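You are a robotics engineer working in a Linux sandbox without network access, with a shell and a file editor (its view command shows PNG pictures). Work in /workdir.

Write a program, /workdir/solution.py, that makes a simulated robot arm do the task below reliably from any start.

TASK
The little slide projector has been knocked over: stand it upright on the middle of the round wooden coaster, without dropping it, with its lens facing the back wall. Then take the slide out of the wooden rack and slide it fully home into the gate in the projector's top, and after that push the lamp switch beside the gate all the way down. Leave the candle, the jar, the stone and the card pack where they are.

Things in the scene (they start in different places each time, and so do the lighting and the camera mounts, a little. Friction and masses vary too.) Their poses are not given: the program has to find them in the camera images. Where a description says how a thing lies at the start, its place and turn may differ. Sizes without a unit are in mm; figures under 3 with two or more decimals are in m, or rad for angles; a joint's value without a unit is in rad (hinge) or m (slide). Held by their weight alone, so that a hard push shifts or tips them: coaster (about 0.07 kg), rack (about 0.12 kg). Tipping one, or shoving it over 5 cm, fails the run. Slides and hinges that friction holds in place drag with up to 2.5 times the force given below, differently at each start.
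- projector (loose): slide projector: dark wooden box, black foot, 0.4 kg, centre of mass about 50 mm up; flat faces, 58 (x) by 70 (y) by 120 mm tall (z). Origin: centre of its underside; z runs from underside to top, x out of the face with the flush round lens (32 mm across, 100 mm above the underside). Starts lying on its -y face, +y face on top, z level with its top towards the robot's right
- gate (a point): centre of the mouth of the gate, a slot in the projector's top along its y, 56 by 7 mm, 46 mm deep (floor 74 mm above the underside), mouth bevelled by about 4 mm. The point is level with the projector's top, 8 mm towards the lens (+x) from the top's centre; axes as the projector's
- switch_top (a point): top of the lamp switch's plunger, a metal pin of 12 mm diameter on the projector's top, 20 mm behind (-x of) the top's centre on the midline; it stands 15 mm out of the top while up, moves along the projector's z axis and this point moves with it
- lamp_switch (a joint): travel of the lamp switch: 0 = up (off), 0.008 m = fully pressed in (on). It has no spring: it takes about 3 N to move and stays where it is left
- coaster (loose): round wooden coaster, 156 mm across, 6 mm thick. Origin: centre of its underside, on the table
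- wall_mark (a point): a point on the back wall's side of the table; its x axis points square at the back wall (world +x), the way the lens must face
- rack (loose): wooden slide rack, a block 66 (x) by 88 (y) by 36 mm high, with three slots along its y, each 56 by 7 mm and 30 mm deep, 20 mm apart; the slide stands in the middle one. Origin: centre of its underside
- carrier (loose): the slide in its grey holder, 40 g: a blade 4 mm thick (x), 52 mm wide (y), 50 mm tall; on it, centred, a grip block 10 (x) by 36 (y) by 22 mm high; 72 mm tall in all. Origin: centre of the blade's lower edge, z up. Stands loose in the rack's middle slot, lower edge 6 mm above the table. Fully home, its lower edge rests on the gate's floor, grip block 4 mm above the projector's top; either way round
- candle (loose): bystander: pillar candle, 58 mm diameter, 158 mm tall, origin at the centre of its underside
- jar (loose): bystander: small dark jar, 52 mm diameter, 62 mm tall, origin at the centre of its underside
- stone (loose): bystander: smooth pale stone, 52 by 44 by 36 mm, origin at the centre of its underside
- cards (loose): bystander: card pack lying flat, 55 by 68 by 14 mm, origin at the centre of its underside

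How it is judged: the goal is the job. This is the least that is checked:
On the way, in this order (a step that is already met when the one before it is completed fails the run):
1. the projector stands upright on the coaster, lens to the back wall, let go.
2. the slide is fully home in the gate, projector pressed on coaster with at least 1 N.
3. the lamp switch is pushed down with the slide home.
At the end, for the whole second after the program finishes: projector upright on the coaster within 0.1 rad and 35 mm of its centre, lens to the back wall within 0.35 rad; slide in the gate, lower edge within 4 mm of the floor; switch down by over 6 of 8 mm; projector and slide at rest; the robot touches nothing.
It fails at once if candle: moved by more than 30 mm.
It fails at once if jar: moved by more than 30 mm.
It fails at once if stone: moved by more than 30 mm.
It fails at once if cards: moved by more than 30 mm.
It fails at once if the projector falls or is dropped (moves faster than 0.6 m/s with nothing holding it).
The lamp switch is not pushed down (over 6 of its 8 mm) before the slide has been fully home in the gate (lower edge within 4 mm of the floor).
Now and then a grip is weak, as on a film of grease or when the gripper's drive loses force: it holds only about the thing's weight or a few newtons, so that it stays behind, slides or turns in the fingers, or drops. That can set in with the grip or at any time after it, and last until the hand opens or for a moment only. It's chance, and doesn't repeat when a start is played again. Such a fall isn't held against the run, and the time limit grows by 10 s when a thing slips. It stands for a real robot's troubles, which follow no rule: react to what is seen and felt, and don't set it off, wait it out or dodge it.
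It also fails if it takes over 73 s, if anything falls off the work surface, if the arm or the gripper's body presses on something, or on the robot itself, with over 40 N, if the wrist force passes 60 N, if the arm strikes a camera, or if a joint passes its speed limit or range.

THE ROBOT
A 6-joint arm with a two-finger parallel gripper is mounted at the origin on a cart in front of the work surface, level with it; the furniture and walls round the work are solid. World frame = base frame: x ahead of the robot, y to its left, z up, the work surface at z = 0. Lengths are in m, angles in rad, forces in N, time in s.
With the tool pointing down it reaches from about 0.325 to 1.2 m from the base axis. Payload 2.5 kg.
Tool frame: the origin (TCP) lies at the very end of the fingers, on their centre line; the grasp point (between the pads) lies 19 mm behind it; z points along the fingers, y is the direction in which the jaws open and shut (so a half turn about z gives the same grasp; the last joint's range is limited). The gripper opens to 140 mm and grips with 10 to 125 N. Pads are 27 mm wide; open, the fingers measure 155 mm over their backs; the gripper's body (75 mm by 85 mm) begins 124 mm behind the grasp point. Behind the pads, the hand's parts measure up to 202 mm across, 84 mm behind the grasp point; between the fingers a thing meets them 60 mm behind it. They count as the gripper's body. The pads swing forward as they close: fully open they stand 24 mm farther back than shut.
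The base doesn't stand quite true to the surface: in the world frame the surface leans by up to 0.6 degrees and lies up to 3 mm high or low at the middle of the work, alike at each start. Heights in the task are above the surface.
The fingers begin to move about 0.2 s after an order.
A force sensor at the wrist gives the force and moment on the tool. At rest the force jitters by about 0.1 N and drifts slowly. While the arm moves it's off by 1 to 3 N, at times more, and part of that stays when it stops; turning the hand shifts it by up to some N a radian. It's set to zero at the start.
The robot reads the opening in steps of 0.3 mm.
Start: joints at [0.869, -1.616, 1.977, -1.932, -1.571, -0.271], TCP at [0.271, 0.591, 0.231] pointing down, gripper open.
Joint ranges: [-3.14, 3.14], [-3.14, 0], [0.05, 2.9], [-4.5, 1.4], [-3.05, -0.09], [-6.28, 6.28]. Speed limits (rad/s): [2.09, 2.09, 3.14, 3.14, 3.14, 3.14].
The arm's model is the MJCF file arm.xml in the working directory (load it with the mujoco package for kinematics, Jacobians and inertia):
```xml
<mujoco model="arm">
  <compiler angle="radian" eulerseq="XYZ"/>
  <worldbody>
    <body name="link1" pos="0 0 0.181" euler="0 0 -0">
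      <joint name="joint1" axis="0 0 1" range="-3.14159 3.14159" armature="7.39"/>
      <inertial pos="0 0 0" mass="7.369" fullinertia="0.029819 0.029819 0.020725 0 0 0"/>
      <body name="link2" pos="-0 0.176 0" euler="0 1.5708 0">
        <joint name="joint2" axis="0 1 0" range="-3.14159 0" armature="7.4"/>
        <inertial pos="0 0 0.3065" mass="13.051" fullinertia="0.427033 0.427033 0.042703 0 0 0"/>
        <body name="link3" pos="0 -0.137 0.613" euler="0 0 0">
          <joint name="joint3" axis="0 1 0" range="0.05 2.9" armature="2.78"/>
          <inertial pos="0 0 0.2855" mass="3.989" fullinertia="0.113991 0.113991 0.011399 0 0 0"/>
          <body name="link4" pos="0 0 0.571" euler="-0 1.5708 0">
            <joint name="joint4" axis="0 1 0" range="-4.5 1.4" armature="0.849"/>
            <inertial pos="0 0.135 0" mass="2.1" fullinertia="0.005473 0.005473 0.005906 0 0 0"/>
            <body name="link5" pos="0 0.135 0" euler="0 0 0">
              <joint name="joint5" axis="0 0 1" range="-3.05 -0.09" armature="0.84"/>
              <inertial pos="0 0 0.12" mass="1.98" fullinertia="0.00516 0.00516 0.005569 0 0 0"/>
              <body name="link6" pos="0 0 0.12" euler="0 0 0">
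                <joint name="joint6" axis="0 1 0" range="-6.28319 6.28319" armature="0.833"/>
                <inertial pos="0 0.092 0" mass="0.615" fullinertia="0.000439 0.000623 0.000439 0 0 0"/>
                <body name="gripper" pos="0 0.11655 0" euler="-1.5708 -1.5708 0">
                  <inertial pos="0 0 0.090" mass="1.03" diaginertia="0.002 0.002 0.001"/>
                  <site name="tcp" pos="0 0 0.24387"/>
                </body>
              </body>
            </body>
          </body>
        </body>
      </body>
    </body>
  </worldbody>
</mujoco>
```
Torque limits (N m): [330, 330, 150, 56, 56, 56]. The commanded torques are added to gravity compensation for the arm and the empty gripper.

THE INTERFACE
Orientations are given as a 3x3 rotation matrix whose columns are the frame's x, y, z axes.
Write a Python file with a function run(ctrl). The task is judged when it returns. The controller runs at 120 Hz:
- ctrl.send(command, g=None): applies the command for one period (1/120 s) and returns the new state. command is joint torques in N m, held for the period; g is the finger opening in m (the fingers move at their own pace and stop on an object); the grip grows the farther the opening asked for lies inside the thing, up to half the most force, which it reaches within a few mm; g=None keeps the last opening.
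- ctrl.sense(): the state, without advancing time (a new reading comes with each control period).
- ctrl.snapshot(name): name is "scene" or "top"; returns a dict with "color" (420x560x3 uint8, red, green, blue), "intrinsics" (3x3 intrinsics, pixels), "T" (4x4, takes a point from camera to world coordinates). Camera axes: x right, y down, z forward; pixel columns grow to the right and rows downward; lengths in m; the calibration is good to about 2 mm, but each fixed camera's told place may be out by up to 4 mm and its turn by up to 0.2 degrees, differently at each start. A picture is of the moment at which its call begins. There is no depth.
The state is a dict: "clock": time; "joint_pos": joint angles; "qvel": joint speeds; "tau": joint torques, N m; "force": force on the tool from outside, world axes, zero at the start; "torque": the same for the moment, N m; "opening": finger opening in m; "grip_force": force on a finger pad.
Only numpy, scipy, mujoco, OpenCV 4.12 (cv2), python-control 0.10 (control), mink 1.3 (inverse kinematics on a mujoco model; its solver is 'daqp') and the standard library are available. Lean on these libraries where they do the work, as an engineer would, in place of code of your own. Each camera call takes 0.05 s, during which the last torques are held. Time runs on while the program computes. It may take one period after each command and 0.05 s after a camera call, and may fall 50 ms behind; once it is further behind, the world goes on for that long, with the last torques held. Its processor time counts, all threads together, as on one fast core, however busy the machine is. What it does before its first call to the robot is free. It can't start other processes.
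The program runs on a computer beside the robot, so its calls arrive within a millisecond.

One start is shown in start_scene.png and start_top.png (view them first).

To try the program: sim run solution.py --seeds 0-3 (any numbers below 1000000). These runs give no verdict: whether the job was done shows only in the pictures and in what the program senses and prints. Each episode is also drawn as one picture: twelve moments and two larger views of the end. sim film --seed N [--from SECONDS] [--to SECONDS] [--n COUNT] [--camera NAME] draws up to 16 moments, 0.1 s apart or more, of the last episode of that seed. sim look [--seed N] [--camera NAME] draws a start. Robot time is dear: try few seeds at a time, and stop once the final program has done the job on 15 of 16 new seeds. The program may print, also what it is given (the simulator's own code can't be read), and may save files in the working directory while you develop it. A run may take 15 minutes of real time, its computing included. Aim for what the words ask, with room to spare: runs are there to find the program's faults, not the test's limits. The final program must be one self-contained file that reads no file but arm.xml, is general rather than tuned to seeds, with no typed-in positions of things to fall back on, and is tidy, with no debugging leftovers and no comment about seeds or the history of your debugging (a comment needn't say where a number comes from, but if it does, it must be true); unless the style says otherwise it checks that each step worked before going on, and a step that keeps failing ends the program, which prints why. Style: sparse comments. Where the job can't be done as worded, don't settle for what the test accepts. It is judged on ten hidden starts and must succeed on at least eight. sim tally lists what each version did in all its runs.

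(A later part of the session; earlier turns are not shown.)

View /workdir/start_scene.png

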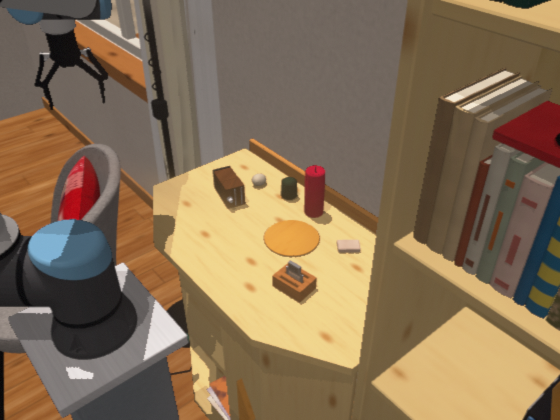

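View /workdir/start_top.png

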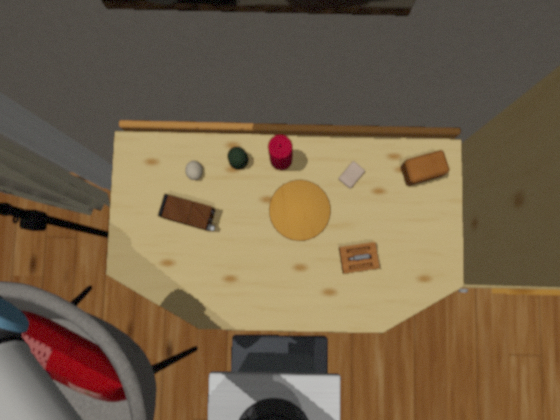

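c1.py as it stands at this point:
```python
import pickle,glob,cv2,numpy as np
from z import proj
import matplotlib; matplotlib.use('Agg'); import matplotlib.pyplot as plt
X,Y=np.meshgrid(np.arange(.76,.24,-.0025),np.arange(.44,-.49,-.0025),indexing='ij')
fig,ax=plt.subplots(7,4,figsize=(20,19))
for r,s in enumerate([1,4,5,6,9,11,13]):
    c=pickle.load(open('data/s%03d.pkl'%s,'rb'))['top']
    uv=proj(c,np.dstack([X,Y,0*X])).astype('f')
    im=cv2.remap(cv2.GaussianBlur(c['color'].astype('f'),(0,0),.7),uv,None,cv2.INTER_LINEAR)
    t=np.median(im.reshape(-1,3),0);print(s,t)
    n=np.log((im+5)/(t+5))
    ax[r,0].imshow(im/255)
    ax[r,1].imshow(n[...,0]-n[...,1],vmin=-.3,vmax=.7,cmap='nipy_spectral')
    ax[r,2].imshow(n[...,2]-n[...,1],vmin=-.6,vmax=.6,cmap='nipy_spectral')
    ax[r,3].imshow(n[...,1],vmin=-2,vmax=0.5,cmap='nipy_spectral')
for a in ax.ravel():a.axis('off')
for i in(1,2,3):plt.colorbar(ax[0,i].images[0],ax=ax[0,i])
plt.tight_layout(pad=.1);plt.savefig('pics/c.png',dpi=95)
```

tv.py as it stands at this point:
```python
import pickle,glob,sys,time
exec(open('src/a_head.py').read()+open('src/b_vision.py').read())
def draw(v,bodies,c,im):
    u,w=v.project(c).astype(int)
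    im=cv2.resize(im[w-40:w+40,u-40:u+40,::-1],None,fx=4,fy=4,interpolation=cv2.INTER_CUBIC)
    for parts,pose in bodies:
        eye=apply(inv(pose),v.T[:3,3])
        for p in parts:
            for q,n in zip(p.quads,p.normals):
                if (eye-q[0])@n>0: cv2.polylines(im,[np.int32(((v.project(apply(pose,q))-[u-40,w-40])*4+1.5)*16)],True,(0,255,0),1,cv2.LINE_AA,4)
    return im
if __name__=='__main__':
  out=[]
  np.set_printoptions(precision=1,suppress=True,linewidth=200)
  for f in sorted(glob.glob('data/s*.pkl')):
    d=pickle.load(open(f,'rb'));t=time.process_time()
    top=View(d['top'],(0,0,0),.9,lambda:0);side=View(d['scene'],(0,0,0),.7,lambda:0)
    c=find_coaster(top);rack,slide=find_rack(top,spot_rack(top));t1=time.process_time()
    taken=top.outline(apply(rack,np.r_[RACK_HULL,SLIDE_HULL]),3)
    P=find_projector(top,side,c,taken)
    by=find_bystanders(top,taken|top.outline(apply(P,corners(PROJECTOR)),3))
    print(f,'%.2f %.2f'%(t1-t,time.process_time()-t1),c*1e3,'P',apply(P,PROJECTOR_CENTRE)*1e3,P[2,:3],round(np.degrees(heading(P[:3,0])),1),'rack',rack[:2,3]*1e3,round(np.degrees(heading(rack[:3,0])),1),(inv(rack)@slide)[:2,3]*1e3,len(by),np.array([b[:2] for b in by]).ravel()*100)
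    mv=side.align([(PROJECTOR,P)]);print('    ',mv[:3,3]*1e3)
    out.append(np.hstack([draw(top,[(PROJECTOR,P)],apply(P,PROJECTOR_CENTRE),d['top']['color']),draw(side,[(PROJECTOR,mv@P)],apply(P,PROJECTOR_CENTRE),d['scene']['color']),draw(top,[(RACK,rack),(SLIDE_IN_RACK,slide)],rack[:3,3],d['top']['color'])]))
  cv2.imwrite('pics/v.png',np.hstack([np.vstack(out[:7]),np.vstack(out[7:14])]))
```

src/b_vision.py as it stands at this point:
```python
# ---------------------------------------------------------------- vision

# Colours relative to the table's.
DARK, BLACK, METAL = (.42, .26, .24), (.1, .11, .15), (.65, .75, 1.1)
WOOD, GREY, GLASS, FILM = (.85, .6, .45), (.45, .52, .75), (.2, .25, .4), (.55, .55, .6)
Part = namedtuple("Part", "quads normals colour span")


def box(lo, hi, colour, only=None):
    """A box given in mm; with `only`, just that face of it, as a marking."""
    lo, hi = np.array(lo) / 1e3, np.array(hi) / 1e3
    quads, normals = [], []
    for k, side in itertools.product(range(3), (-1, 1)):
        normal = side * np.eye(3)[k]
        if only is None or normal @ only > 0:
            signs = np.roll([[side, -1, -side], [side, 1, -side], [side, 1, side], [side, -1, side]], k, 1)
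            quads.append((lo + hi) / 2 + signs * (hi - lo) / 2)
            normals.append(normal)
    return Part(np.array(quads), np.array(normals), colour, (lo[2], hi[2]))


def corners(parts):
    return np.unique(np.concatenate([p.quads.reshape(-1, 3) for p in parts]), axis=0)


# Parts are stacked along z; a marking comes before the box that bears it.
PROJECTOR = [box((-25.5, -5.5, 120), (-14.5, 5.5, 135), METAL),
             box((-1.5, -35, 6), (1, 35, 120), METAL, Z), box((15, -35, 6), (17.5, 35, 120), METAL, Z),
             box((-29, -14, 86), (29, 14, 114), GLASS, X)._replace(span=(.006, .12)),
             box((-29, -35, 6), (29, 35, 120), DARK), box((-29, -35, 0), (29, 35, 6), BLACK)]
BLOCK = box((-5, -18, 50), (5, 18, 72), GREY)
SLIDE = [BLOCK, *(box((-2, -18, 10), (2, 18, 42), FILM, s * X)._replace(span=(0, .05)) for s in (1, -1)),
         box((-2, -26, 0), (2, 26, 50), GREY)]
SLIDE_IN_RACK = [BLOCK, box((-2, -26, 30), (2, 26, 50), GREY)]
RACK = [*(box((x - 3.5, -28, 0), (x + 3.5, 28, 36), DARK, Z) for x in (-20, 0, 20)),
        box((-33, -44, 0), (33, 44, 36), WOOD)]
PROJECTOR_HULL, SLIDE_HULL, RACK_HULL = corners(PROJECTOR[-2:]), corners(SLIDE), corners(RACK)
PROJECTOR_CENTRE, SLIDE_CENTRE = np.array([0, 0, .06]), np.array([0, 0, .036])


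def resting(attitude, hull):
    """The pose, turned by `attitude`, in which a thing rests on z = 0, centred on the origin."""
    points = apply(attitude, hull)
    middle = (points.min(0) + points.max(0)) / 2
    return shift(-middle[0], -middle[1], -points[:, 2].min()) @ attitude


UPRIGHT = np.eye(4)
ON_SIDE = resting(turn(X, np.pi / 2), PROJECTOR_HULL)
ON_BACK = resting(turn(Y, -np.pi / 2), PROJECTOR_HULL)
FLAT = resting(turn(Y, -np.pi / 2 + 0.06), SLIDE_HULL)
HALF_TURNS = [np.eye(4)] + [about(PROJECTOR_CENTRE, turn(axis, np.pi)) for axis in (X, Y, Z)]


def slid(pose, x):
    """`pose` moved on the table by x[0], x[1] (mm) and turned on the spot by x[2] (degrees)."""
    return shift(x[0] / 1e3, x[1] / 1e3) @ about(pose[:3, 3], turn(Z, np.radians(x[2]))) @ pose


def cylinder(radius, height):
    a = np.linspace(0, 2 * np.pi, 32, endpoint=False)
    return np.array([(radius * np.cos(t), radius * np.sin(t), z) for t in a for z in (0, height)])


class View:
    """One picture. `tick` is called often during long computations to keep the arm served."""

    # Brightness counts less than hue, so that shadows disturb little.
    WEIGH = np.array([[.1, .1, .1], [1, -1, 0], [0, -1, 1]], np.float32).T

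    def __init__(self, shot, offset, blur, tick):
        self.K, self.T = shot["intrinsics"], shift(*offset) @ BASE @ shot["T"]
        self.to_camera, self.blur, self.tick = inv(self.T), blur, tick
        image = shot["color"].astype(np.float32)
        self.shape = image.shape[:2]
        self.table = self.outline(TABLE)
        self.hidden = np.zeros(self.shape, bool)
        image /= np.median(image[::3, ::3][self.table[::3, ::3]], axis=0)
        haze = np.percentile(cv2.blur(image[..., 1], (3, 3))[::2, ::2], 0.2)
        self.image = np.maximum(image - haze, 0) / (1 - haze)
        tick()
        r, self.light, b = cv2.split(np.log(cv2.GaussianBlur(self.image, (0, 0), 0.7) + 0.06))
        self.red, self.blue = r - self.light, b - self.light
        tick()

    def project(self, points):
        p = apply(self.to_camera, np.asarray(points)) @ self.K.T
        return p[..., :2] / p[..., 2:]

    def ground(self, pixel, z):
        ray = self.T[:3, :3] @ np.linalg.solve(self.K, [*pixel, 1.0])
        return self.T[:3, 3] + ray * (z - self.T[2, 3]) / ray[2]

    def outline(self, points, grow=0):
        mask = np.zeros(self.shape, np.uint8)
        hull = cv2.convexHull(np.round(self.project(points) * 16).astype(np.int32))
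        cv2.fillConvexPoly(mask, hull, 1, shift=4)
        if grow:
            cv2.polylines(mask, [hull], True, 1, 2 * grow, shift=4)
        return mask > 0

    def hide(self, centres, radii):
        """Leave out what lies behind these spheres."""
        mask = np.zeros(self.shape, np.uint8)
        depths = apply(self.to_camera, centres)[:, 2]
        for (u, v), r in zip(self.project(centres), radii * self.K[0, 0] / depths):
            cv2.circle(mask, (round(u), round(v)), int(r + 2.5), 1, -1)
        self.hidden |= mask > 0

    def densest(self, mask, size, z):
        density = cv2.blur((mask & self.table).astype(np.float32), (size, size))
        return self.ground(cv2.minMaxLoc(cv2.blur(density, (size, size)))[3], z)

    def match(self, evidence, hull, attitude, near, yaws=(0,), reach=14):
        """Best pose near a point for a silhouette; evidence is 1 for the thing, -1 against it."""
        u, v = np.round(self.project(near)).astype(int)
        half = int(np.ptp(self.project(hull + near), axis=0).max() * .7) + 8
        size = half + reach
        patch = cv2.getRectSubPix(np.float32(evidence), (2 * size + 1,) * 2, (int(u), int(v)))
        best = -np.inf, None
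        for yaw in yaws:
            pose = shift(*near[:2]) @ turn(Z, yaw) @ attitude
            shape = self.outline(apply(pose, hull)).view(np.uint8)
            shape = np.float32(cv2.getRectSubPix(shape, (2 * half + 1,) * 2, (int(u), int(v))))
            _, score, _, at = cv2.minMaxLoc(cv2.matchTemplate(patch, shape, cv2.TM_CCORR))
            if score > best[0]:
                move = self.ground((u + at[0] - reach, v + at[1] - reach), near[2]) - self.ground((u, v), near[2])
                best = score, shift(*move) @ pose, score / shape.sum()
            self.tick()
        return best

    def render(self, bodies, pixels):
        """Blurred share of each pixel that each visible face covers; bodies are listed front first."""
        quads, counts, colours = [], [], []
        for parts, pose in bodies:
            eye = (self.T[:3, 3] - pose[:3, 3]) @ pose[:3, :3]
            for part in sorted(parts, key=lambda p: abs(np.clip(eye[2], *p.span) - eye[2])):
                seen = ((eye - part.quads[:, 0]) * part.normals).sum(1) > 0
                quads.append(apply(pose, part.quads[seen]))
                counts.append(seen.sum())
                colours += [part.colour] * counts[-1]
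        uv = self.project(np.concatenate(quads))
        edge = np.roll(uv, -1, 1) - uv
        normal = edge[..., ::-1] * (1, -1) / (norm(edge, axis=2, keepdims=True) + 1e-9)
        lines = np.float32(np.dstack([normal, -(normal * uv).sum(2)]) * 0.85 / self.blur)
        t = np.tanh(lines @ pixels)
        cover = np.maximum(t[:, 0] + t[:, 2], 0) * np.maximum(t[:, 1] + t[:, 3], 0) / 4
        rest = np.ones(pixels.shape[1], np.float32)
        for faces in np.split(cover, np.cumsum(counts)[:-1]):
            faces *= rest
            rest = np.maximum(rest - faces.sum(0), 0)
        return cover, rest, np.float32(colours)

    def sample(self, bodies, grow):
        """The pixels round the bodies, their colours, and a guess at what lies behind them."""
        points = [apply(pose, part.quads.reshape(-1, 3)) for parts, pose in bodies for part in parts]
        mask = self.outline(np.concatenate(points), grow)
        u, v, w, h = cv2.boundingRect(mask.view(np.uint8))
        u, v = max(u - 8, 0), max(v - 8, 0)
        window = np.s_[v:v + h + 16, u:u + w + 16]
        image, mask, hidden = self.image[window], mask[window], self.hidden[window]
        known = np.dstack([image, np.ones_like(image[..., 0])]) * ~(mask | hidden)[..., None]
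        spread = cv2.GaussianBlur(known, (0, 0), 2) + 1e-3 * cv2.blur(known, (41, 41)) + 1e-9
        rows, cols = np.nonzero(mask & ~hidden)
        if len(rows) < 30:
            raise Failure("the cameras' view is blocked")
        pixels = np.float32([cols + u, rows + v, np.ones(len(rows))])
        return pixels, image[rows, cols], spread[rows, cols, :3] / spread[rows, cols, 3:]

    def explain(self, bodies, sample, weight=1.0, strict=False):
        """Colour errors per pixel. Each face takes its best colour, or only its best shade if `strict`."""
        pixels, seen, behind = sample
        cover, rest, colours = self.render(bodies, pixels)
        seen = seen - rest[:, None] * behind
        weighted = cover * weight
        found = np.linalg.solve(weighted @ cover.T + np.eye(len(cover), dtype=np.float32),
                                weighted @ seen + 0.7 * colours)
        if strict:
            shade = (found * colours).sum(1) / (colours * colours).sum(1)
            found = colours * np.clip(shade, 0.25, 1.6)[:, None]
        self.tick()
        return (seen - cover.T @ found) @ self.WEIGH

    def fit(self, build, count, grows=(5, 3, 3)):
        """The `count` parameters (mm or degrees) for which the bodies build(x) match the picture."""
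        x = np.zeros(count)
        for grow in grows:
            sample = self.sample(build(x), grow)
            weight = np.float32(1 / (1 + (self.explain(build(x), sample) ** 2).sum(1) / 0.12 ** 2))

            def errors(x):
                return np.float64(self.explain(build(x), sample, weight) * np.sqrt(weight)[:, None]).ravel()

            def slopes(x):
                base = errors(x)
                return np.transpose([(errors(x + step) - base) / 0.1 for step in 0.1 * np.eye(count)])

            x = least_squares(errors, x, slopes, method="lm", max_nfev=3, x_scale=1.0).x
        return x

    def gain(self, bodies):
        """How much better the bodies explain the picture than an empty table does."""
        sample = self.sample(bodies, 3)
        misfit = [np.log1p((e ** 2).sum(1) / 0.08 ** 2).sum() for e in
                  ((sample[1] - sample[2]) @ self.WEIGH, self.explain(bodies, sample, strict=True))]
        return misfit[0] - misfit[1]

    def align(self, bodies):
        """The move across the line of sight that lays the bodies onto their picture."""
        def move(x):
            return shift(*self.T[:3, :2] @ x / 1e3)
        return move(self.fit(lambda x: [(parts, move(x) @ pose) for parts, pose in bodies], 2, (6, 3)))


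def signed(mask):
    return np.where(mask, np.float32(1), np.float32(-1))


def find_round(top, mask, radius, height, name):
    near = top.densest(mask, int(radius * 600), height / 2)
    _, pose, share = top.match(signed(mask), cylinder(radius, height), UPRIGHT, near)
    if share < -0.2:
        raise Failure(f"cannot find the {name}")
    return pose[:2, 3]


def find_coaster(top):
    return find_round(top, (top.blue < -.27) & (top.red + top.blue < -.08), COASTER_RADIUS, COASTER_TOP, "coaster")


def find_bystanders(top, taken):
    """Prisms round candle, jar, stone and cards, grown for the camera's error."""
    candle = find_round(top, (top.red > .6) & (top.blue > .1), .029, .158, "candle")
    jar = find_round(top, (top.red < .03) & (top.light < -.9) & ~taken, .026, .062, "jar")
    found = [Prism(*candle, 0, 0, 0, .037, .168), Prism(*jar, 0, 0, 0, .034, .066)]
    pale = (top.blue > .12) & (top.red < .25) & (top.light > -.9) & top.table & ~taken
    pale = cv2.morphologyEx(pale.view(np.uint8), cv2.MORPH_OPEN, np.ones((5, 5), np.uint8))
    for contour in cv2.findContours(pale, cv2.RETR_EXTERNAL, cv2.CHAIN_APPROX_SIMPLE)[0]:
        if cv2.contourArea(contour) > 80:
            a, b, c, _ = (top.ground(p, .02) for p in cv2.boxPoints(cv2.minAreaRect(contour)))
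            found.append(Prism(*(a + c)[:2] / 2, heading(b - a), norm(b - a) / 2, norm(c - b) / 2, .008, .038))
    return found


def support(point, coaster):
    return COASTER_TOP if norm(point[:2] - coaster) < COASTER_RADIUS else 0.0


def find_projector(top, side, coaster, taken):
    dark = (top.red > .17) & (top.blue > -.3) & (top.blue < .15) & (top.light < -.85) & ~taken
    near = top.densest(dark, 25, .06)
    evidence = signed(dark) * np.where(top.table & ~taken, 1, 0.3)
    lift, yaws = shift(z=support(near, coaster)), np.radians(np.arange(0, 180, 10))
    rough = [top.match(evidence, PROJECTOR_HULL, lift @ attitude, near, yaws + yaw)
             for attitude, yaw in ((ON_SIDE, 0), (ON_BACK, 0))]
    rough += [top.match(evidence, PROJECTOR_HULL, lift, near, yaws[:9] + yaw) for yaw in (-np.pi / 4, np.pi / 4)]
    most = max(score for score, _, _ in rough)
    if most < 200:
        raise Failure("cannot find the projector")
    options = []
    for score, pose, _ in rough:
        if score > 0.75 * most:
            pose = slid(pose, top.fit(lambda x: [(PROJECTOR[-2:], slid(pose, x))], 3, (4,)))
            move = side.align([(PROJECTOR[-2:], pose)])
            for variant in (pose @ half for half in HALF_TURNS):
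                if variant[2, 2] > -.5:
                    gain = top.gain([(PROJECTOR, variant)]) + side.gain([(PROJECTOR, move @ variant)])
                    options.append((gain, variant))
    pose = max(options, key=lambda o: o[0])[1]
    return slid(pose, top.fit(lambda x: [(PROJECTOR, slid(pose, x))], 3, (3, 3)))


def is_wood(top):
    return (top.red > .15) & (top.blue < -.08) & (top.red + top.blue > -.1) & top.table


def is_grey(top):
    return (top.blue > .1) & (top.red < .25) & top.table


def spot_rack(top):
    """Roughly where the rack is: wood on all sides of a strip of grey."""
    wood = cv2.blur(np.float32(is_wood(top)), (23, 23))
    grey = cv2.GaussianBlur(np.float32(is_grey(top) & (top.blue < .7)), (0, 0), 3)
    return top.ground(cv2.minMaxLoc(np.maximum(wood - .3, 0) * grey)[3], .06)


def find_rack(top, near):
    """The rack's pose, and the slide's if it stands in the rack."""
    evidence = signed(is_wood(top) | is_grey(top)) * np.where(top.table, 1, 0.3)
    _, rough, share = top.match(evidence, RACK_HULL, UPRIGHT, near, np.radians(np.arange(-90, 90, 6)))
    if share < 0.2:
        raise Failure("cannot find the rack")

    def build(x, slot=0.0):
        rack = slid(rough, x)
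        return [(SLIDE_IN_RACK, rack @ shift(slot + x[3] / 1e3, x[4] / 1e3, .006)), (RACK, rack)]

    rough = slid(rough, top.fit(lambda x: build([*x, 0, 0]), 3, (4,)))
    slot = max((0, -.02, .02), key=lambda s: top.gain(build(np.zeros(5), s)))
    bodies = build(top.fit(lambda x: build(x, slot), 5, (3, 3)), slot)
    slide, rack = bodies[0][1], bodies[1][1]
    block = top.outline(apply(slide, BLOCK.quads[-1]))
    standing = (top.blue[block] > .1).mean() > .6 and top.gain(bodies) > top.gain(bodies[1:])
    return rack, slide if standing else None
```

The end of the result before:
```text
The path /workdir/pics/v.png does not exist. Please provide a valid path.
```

```bash
cd /workdir; cat > c2.py <<'E'
from tv import *
import matplotlib; matplotlib.use('Agg'); import matplotlib.pyplot as plt
fig,ax=plt.subplots(4,4,figsize=(20,13))
for r,s in enumerate([6,13,10,7]):
    d=pickle.load(open('data/s%03d.pkl'%s,'rb'));top=View(d['top'],(0,0,0),.9,lambda:0)
    ax[r,0].imshow(d['top']['color']);w=np.s_[110:350,90:480]
    ax[r,1].imshow(top.red[w],vmin=-.3,vmax=.7,cmap='nipy_spectral')
    ax[r,2].imshow(top.blue[w],vmin=-.6,vmax=.6,cmap='nipy_spectral')
    ax[r,3].imshow(top.light[w],vmin=-2,vmax=0.5,cmap='nipy_spectral')
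    g=cv2.blur(d['top']['color'][...,1],(3,3));print(np.percentile(g,.2),g[top.table].min(),np.median(g[top.table]))
for a in ax.ravel():a.axis('off')
for i in(1,2,3):plt.colorbar(ax[0,i].images[0],ax=ax[0,i])
plt.tight_layout(pad=.1);plt.savefig('pics/c.png',dpi=90)
E
python c2.py
```

View /workdir/pics/c.png

```text
4.0 42 157.0
11.0 37 156.0
8.0 30 160.0
3.0 1 152.0
```

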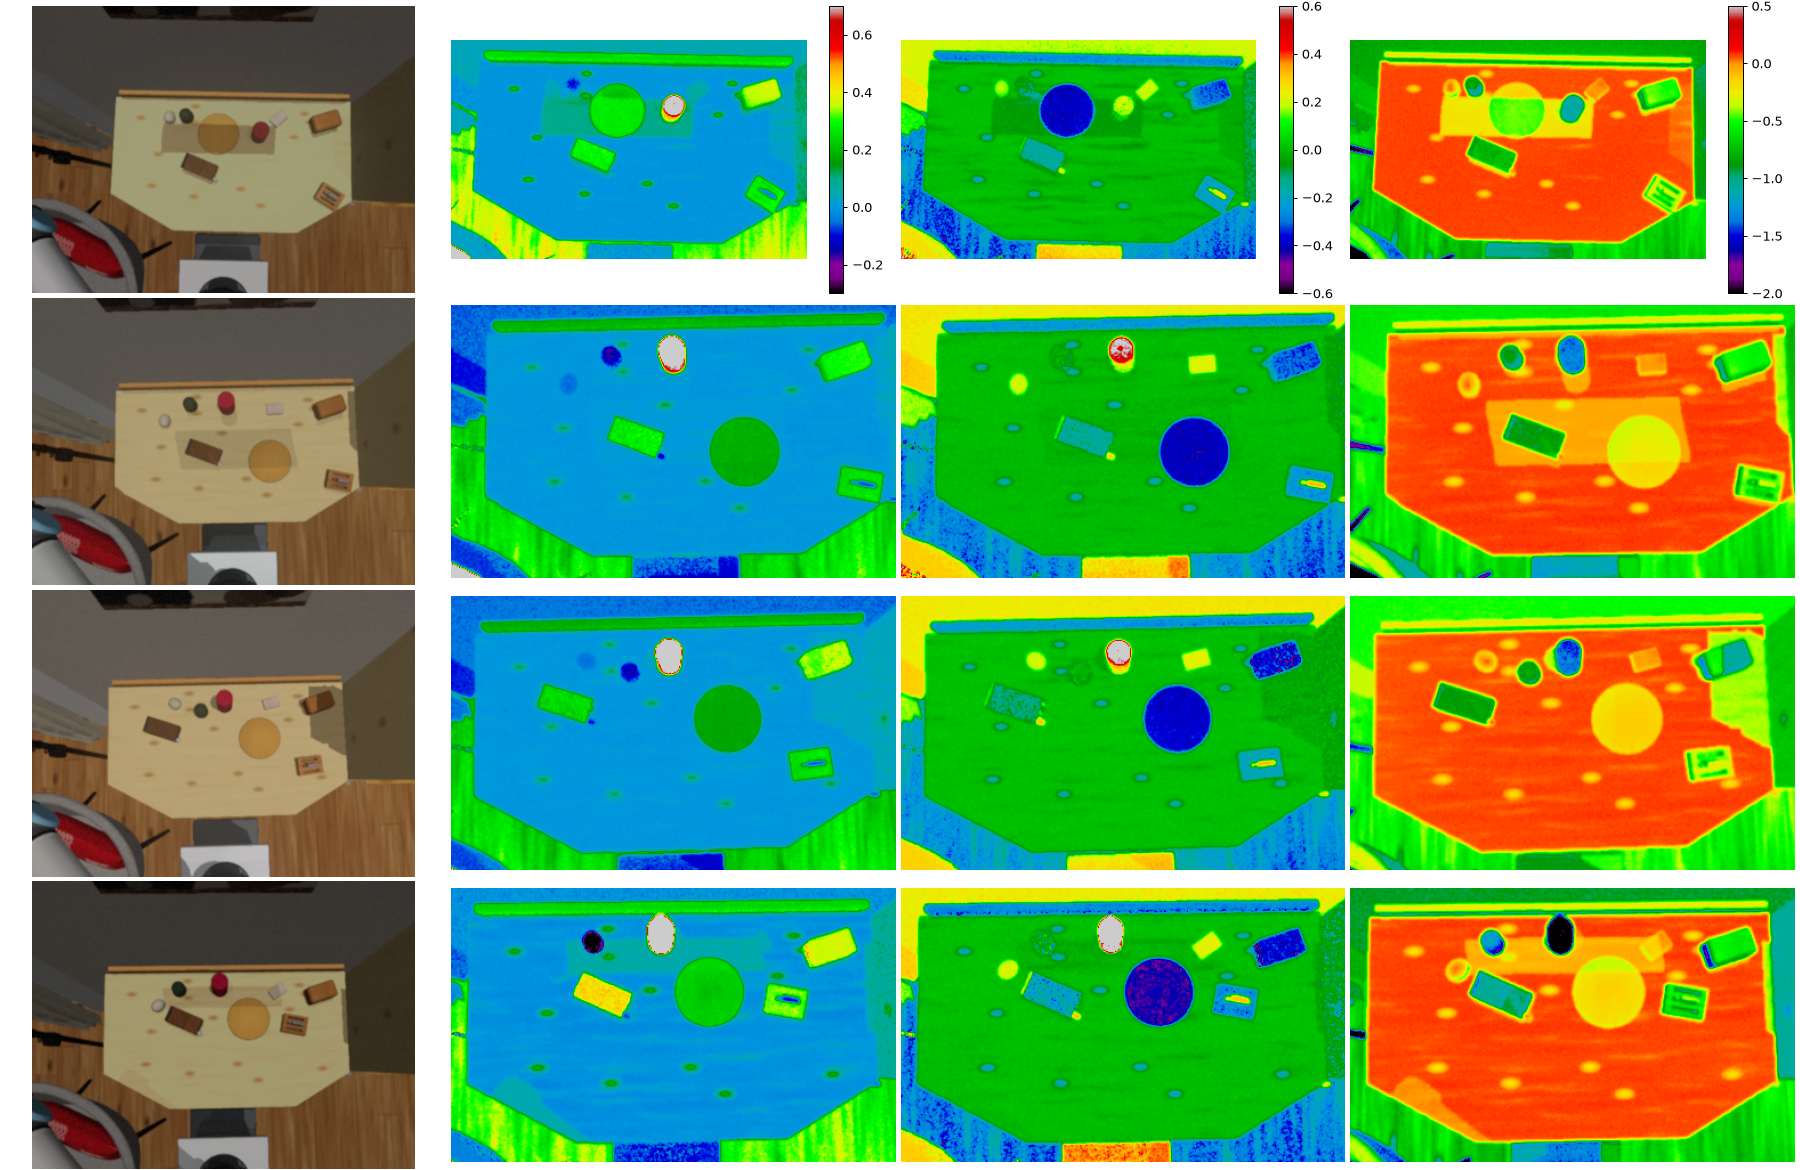

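```bash
cd /workdir; python - <<'E'
s=open('src/b_vision.py').read()
s=s.replace("""        haze = np.percentile(cv2.blur(image[..., 1], (3, 3))[::2, ::2], 0.2)
""","""        r, g, _ = cv2.split(cv2.blur(image, (3, 3)))
        candle = self.table & (r > 1.5 * g + 0.1)  # has next to no green of its own
        haze = 0.9 * np.percentile(g[candle], 2) if candle.any() else 0
""").replace("self.image = np.maximum(image - haze, 0) / (1 - haze)","self.image = np.float32(np.maximum(image - haze, 0) / (1 - haze))")
open('src/b_vision.py','w').write(s)
E
export OMP_NUM_THREADS=1 OPENBLAS_NUM_THREADS=1; python tv.py; python c2.py
```

View /workdir/pics/v.png

View /workdir/pics/c.png

```text
data/s000.pkl 0.10 0.12 [518.  -81.9] P [559.7 261.3  35. ] [-0.  1. -0.] -24.0 rack [ 524.5 -345.2] 11.7 [0.3 0.5] 4 [ 66.5  -2.3  65.4   6.8  64.3  19.3  64.5 -21.5]
     [-1.9  1.9  0.4]
data/s001.pkl 0.12 0.17 [ 523.  -141.5] P [569.8 243.2  35. ] [0. 1. 0.] 33.6 rack [ 363.4 -287.6] 3.6 [ 0.1 -2.2] 4 [ 65.7  -2.9  65.1   6.5  68.3 -13.1  69.   17. ]
     [ 4.5 -2.3  1.5]
data/s002.pkl 0.08 0.12 [630.6 -39.4] P [475.8 136.4  35. ] [-0.  1. -0.] -27.2 rack [ 470.  -229.4] 10.1 [0.7 1.4] 4 [ 55.2   7.   65.6  11.4  63.1  21.3  66.7 -17.5]
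     [-3.8  2.4 -0.7]
data/s003.pkl 0.08 0.12 [ 477.4 -176. ] P [482.5  96.4  35. ] [0. 1. 0.] 2.5 rack [ 507.8 -364.4] -1.4 [ 0.7 -0. ] 4 [ 67.5   5.6  62.3  13.9  66.6  19.7  67.5 -16. ]
     [-1.   1.1  0.3]
data/s004.pkl 0.08 0.12 [ 592.6 -165.9] P [589.6 173.   35. ] [-0.  1. -0.] -25.0 rack [ 444.9 -351.3] 13.0 [-0.5  0.2] 4 [56.3 -1.3 66.4  9.1 65.5 -4.5 68.6 24.1]
     [-1.2  0.5 -0.5]
data/s005.pkl 0.08 0.11 [ 581.9 -191.9] P [478.3 266.7  35. ] [-0.  1. -0.] -9.2 rack [ 400.3 -253.5] 9.8 [-0.6 -0.3] 4 [57.4 13.  67.2  8.4 58.3 -4.4 68.3 18.8]
     [-0.3  0.1 -0.2]
4.0 42 157.0
11.0 37 156.0
8.0 30 160.0
3.0 1 152.0
Traceback (most recent call last):
  File "/workdir/tv.py", line 20, in <module>
    P=find_projector(top,side,c,taken)
  File "<string>", line 338, in find_projector
Failure: cannot find the projector
```

```text
The path /workdir/pics/v.png does not exist. Please provide a valid path.
```

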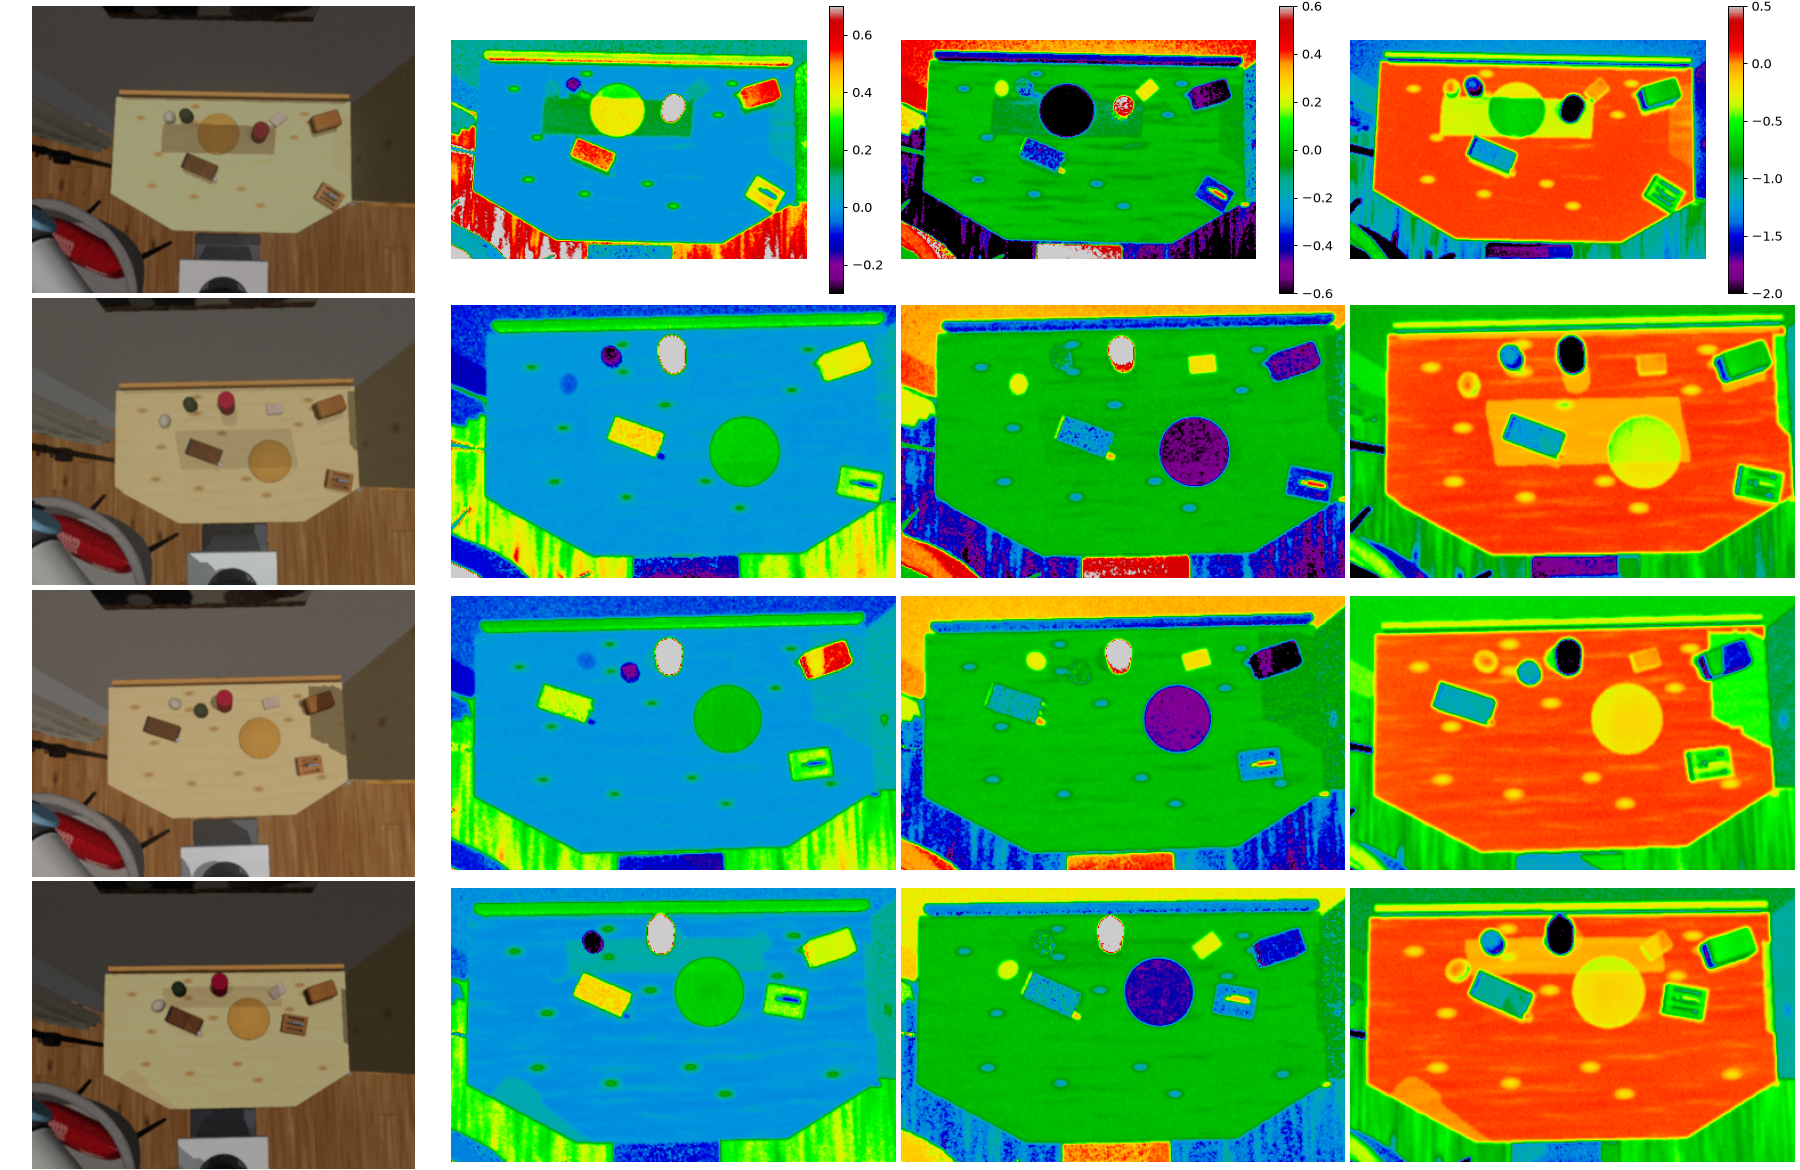

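```bash
cd /workdir; python - <<'E'
s=open('src/b_vision.py').read()
s=s.replace("""        r, self.light, b = cv2.split(np.log(cv2.GaussianBlur(self.image, (0, 0), 0.7) + 0.06))
        self.red, self.blue = r - self.light, b - self.light
""","""        smooth = cv2.GaussianBlur(self.image, (0, 0), 0.7)
        r, g, b = cv2.split(np.log(smooth + np.float32(0.06 + 0.7 * haze)))
        self.red, self.blue, self.light = r - g, b - g, np.log(smooth[..., 1] + 0.06)
""")
s=s.replace("""        self.table = self.outline(TABLE)
""","""        self.table = self.outline(TABLE) & ~self.outline(prism_corners(FURNITURE[-1]), 3)
""")
s=s.replace("""class View:""",'''def prism_corners(p):
    points = np.array(list(itertools.product((-p.hx, p.hx), (-p.hy, p.hy), (0, p.top))))
    return apply(shift(p.x, p.y) @ turn(Z, p.yaw), points)


class View:''')
open('src/b_vision.py','w').write(s)
E
export OMP_NUM_THREADS=1 OPENBLAS_NUM_THREADS=1; python tv.py
```

View /workdir/pics/v.png

```text
data/s000.pkl 0.09 0.12 [518.  -79.4] P [559.7 261.3  35. ] [-0.  1. -0.] -24.0 rack [ 524.5 -345.2] 11.7 [0.3 0.5] 4 [ 66.8  -2.5  65.4   6.8  64.3  19.3  64.5 -21.5]
     [-1.9  1.9  0.4]
data/s001.pkl 0.09 0.15 [ 523.  -141.5] P [569.8 243.2  35. ] [0. 1. 0.] 33.6 rack [ 363.4 -287.6] 3.6 [ 0.1 -2.2] 4 [ 65.7  -2.9  65.1   6.5  68.3 -13.1  69.   17. ]
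     [ 4.5 -2.3  1.5]
data/s002.pkl 0.08 0.12 [630.6 -39.4] P [475.8 136.4  35. ] [-0.  1. -0.] -27.2 rack [ 470.  -229.4] 10.1 [0.7 1.4] 4 [ 55.2   7.2  65.6  11.4  63.1  21.3  66.7 -17.4]
     [-3.8  2.4 -0.7]
data/s003.pkl 0.08 0.12 [ 477.4 -176. ] P [482.5  96.4  35. ] [0. 1. 0.] 2.5 rack [ 507.8 -364.4] -1.4 [ 0.7 -0. ] 4 [ 67.5   5.6  62.3  13.9  66.6  19.7  67.5 -16. ]
     [-1.   1.1  0.3]
data/s004.pkl 0.08 0.12 [ 592.6 -165.9] P [589.6 173.   35. ] [-0.  1. -0.] -25.0 rack [ 444.9 -351.3] 13.0 [-0.5  0.2] 4 [56.3 -1.3 66.4  9.1 65.5 -4.5 68.6 24.1]
     [-1.2  0.5 -0.5]
data/s005.pkl 0.08 0.10 [ 581.9 -191.9] P [478.3 266.7  35. ] [-0.  1. -0.] -9.2 rack [ 400.3 -253.5] 9.8 [-0.6 -0.3] 4 [57.4 13.  67.2  8.4 58.4 -4.5 68.3 18.8]
     [-0.3  0.1 -0.2]
data/s006.pkl 0.08 0.11 [617.5  32.5] P [484.3  92.5  35. ] [-0.  1. -0.] -21.0 rack [ 390.5 -378.1] -31.0 [ 0.3 -0.1] 4 [ 62.3 -12.4  68.2  15.4  67.   21.3  67.4 -19.3]
     [0.3 1.7 2. ]
data/s007.pkl 0.08 0.12 [578.4 -99.5] P [565.9 131.   35. ] [-0.  1. -0.] -24.4 rack [ 549.1 -262.4] -10.9 [ 0.4 -1. ] 4 [ 69.    0.6  68.7  15.4  62.5  22.8  67.3 -20.6]
     [-1.7 -0.1 -1.7]
data/s008.pkl 0.08 0.15 [451.8  16.2] P [471.4 261.6  35. ] [0. 1. 0.] 28.8 rack [ 472.3 -265.4] -8.4 [ 1.1 -1. ] 4 [ 67.1   0.7  68.6  11.1  65.3 -20.8  67.   18.8]
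     [ 3.  -0.8  1.9]
data/s009.pkl 0.09 0.14 [542.  -84.9] P [576.4 133.6  35. ] [0. 1. 0.] 7.3 rack [ 534.4 -370.4] -10.1 [ 1.3 -0.3] 4 [ 70.    2.2  68.5  10.4  67.1  21.6  67.3 -13.8]
     [-3.3  4.3  1.6]
data/s010.pkl 0.09 0.14 [ 541.2 -135.7] P [577.2 218.4  35. ] [-0.  1. -0.] -19.1 rack [ 432.1 -315.4] 5.9 [-0.5 -1. ] 4 [ 67.4  -1.2  65.1   7.7  67.5  17.3  66.9 -18.5]
     [2.6 0.4 2.8]
data/s011.pkl 0.11 0.11 [503.  -99.8] P [409.5 272.5  35. ] [-0.  1. -0.] -12.9 rack [ 338.8 -395.7] -15.9 [0. 1.] 4 [ 63.9   0.   63.5   9.7  66.3 -13.9  68.6  16.1]
     [-0.4 -0.8 -1.2]
data/s012.pkl 0.08 0.12 [564.  -77.7] P [465.9 191.7  35. ] [-0.  1. -0.] -24.7 rack [ 371.  -213.6] -11.2 [ 0.1 -1.1] 4 [ 66.2   3.7  64.9  13.5  68.1 -17.3  69.2  22. ]
     [ 0.9 -3.1 -2.4]
data/s013.pkl 0.08 0.12 [ 477.7 -143.4] P [508.2  92.4  35. ] [-0.  1. -0.] -21.3 rack [ 398.4 -385.7] -12.2 [ 0.3 -0.1] 4 [ 68.3   1.   68.8  14.6  62.9  23.8  66.4 -16.6]
     [-1.   0.7 -0.1]
```

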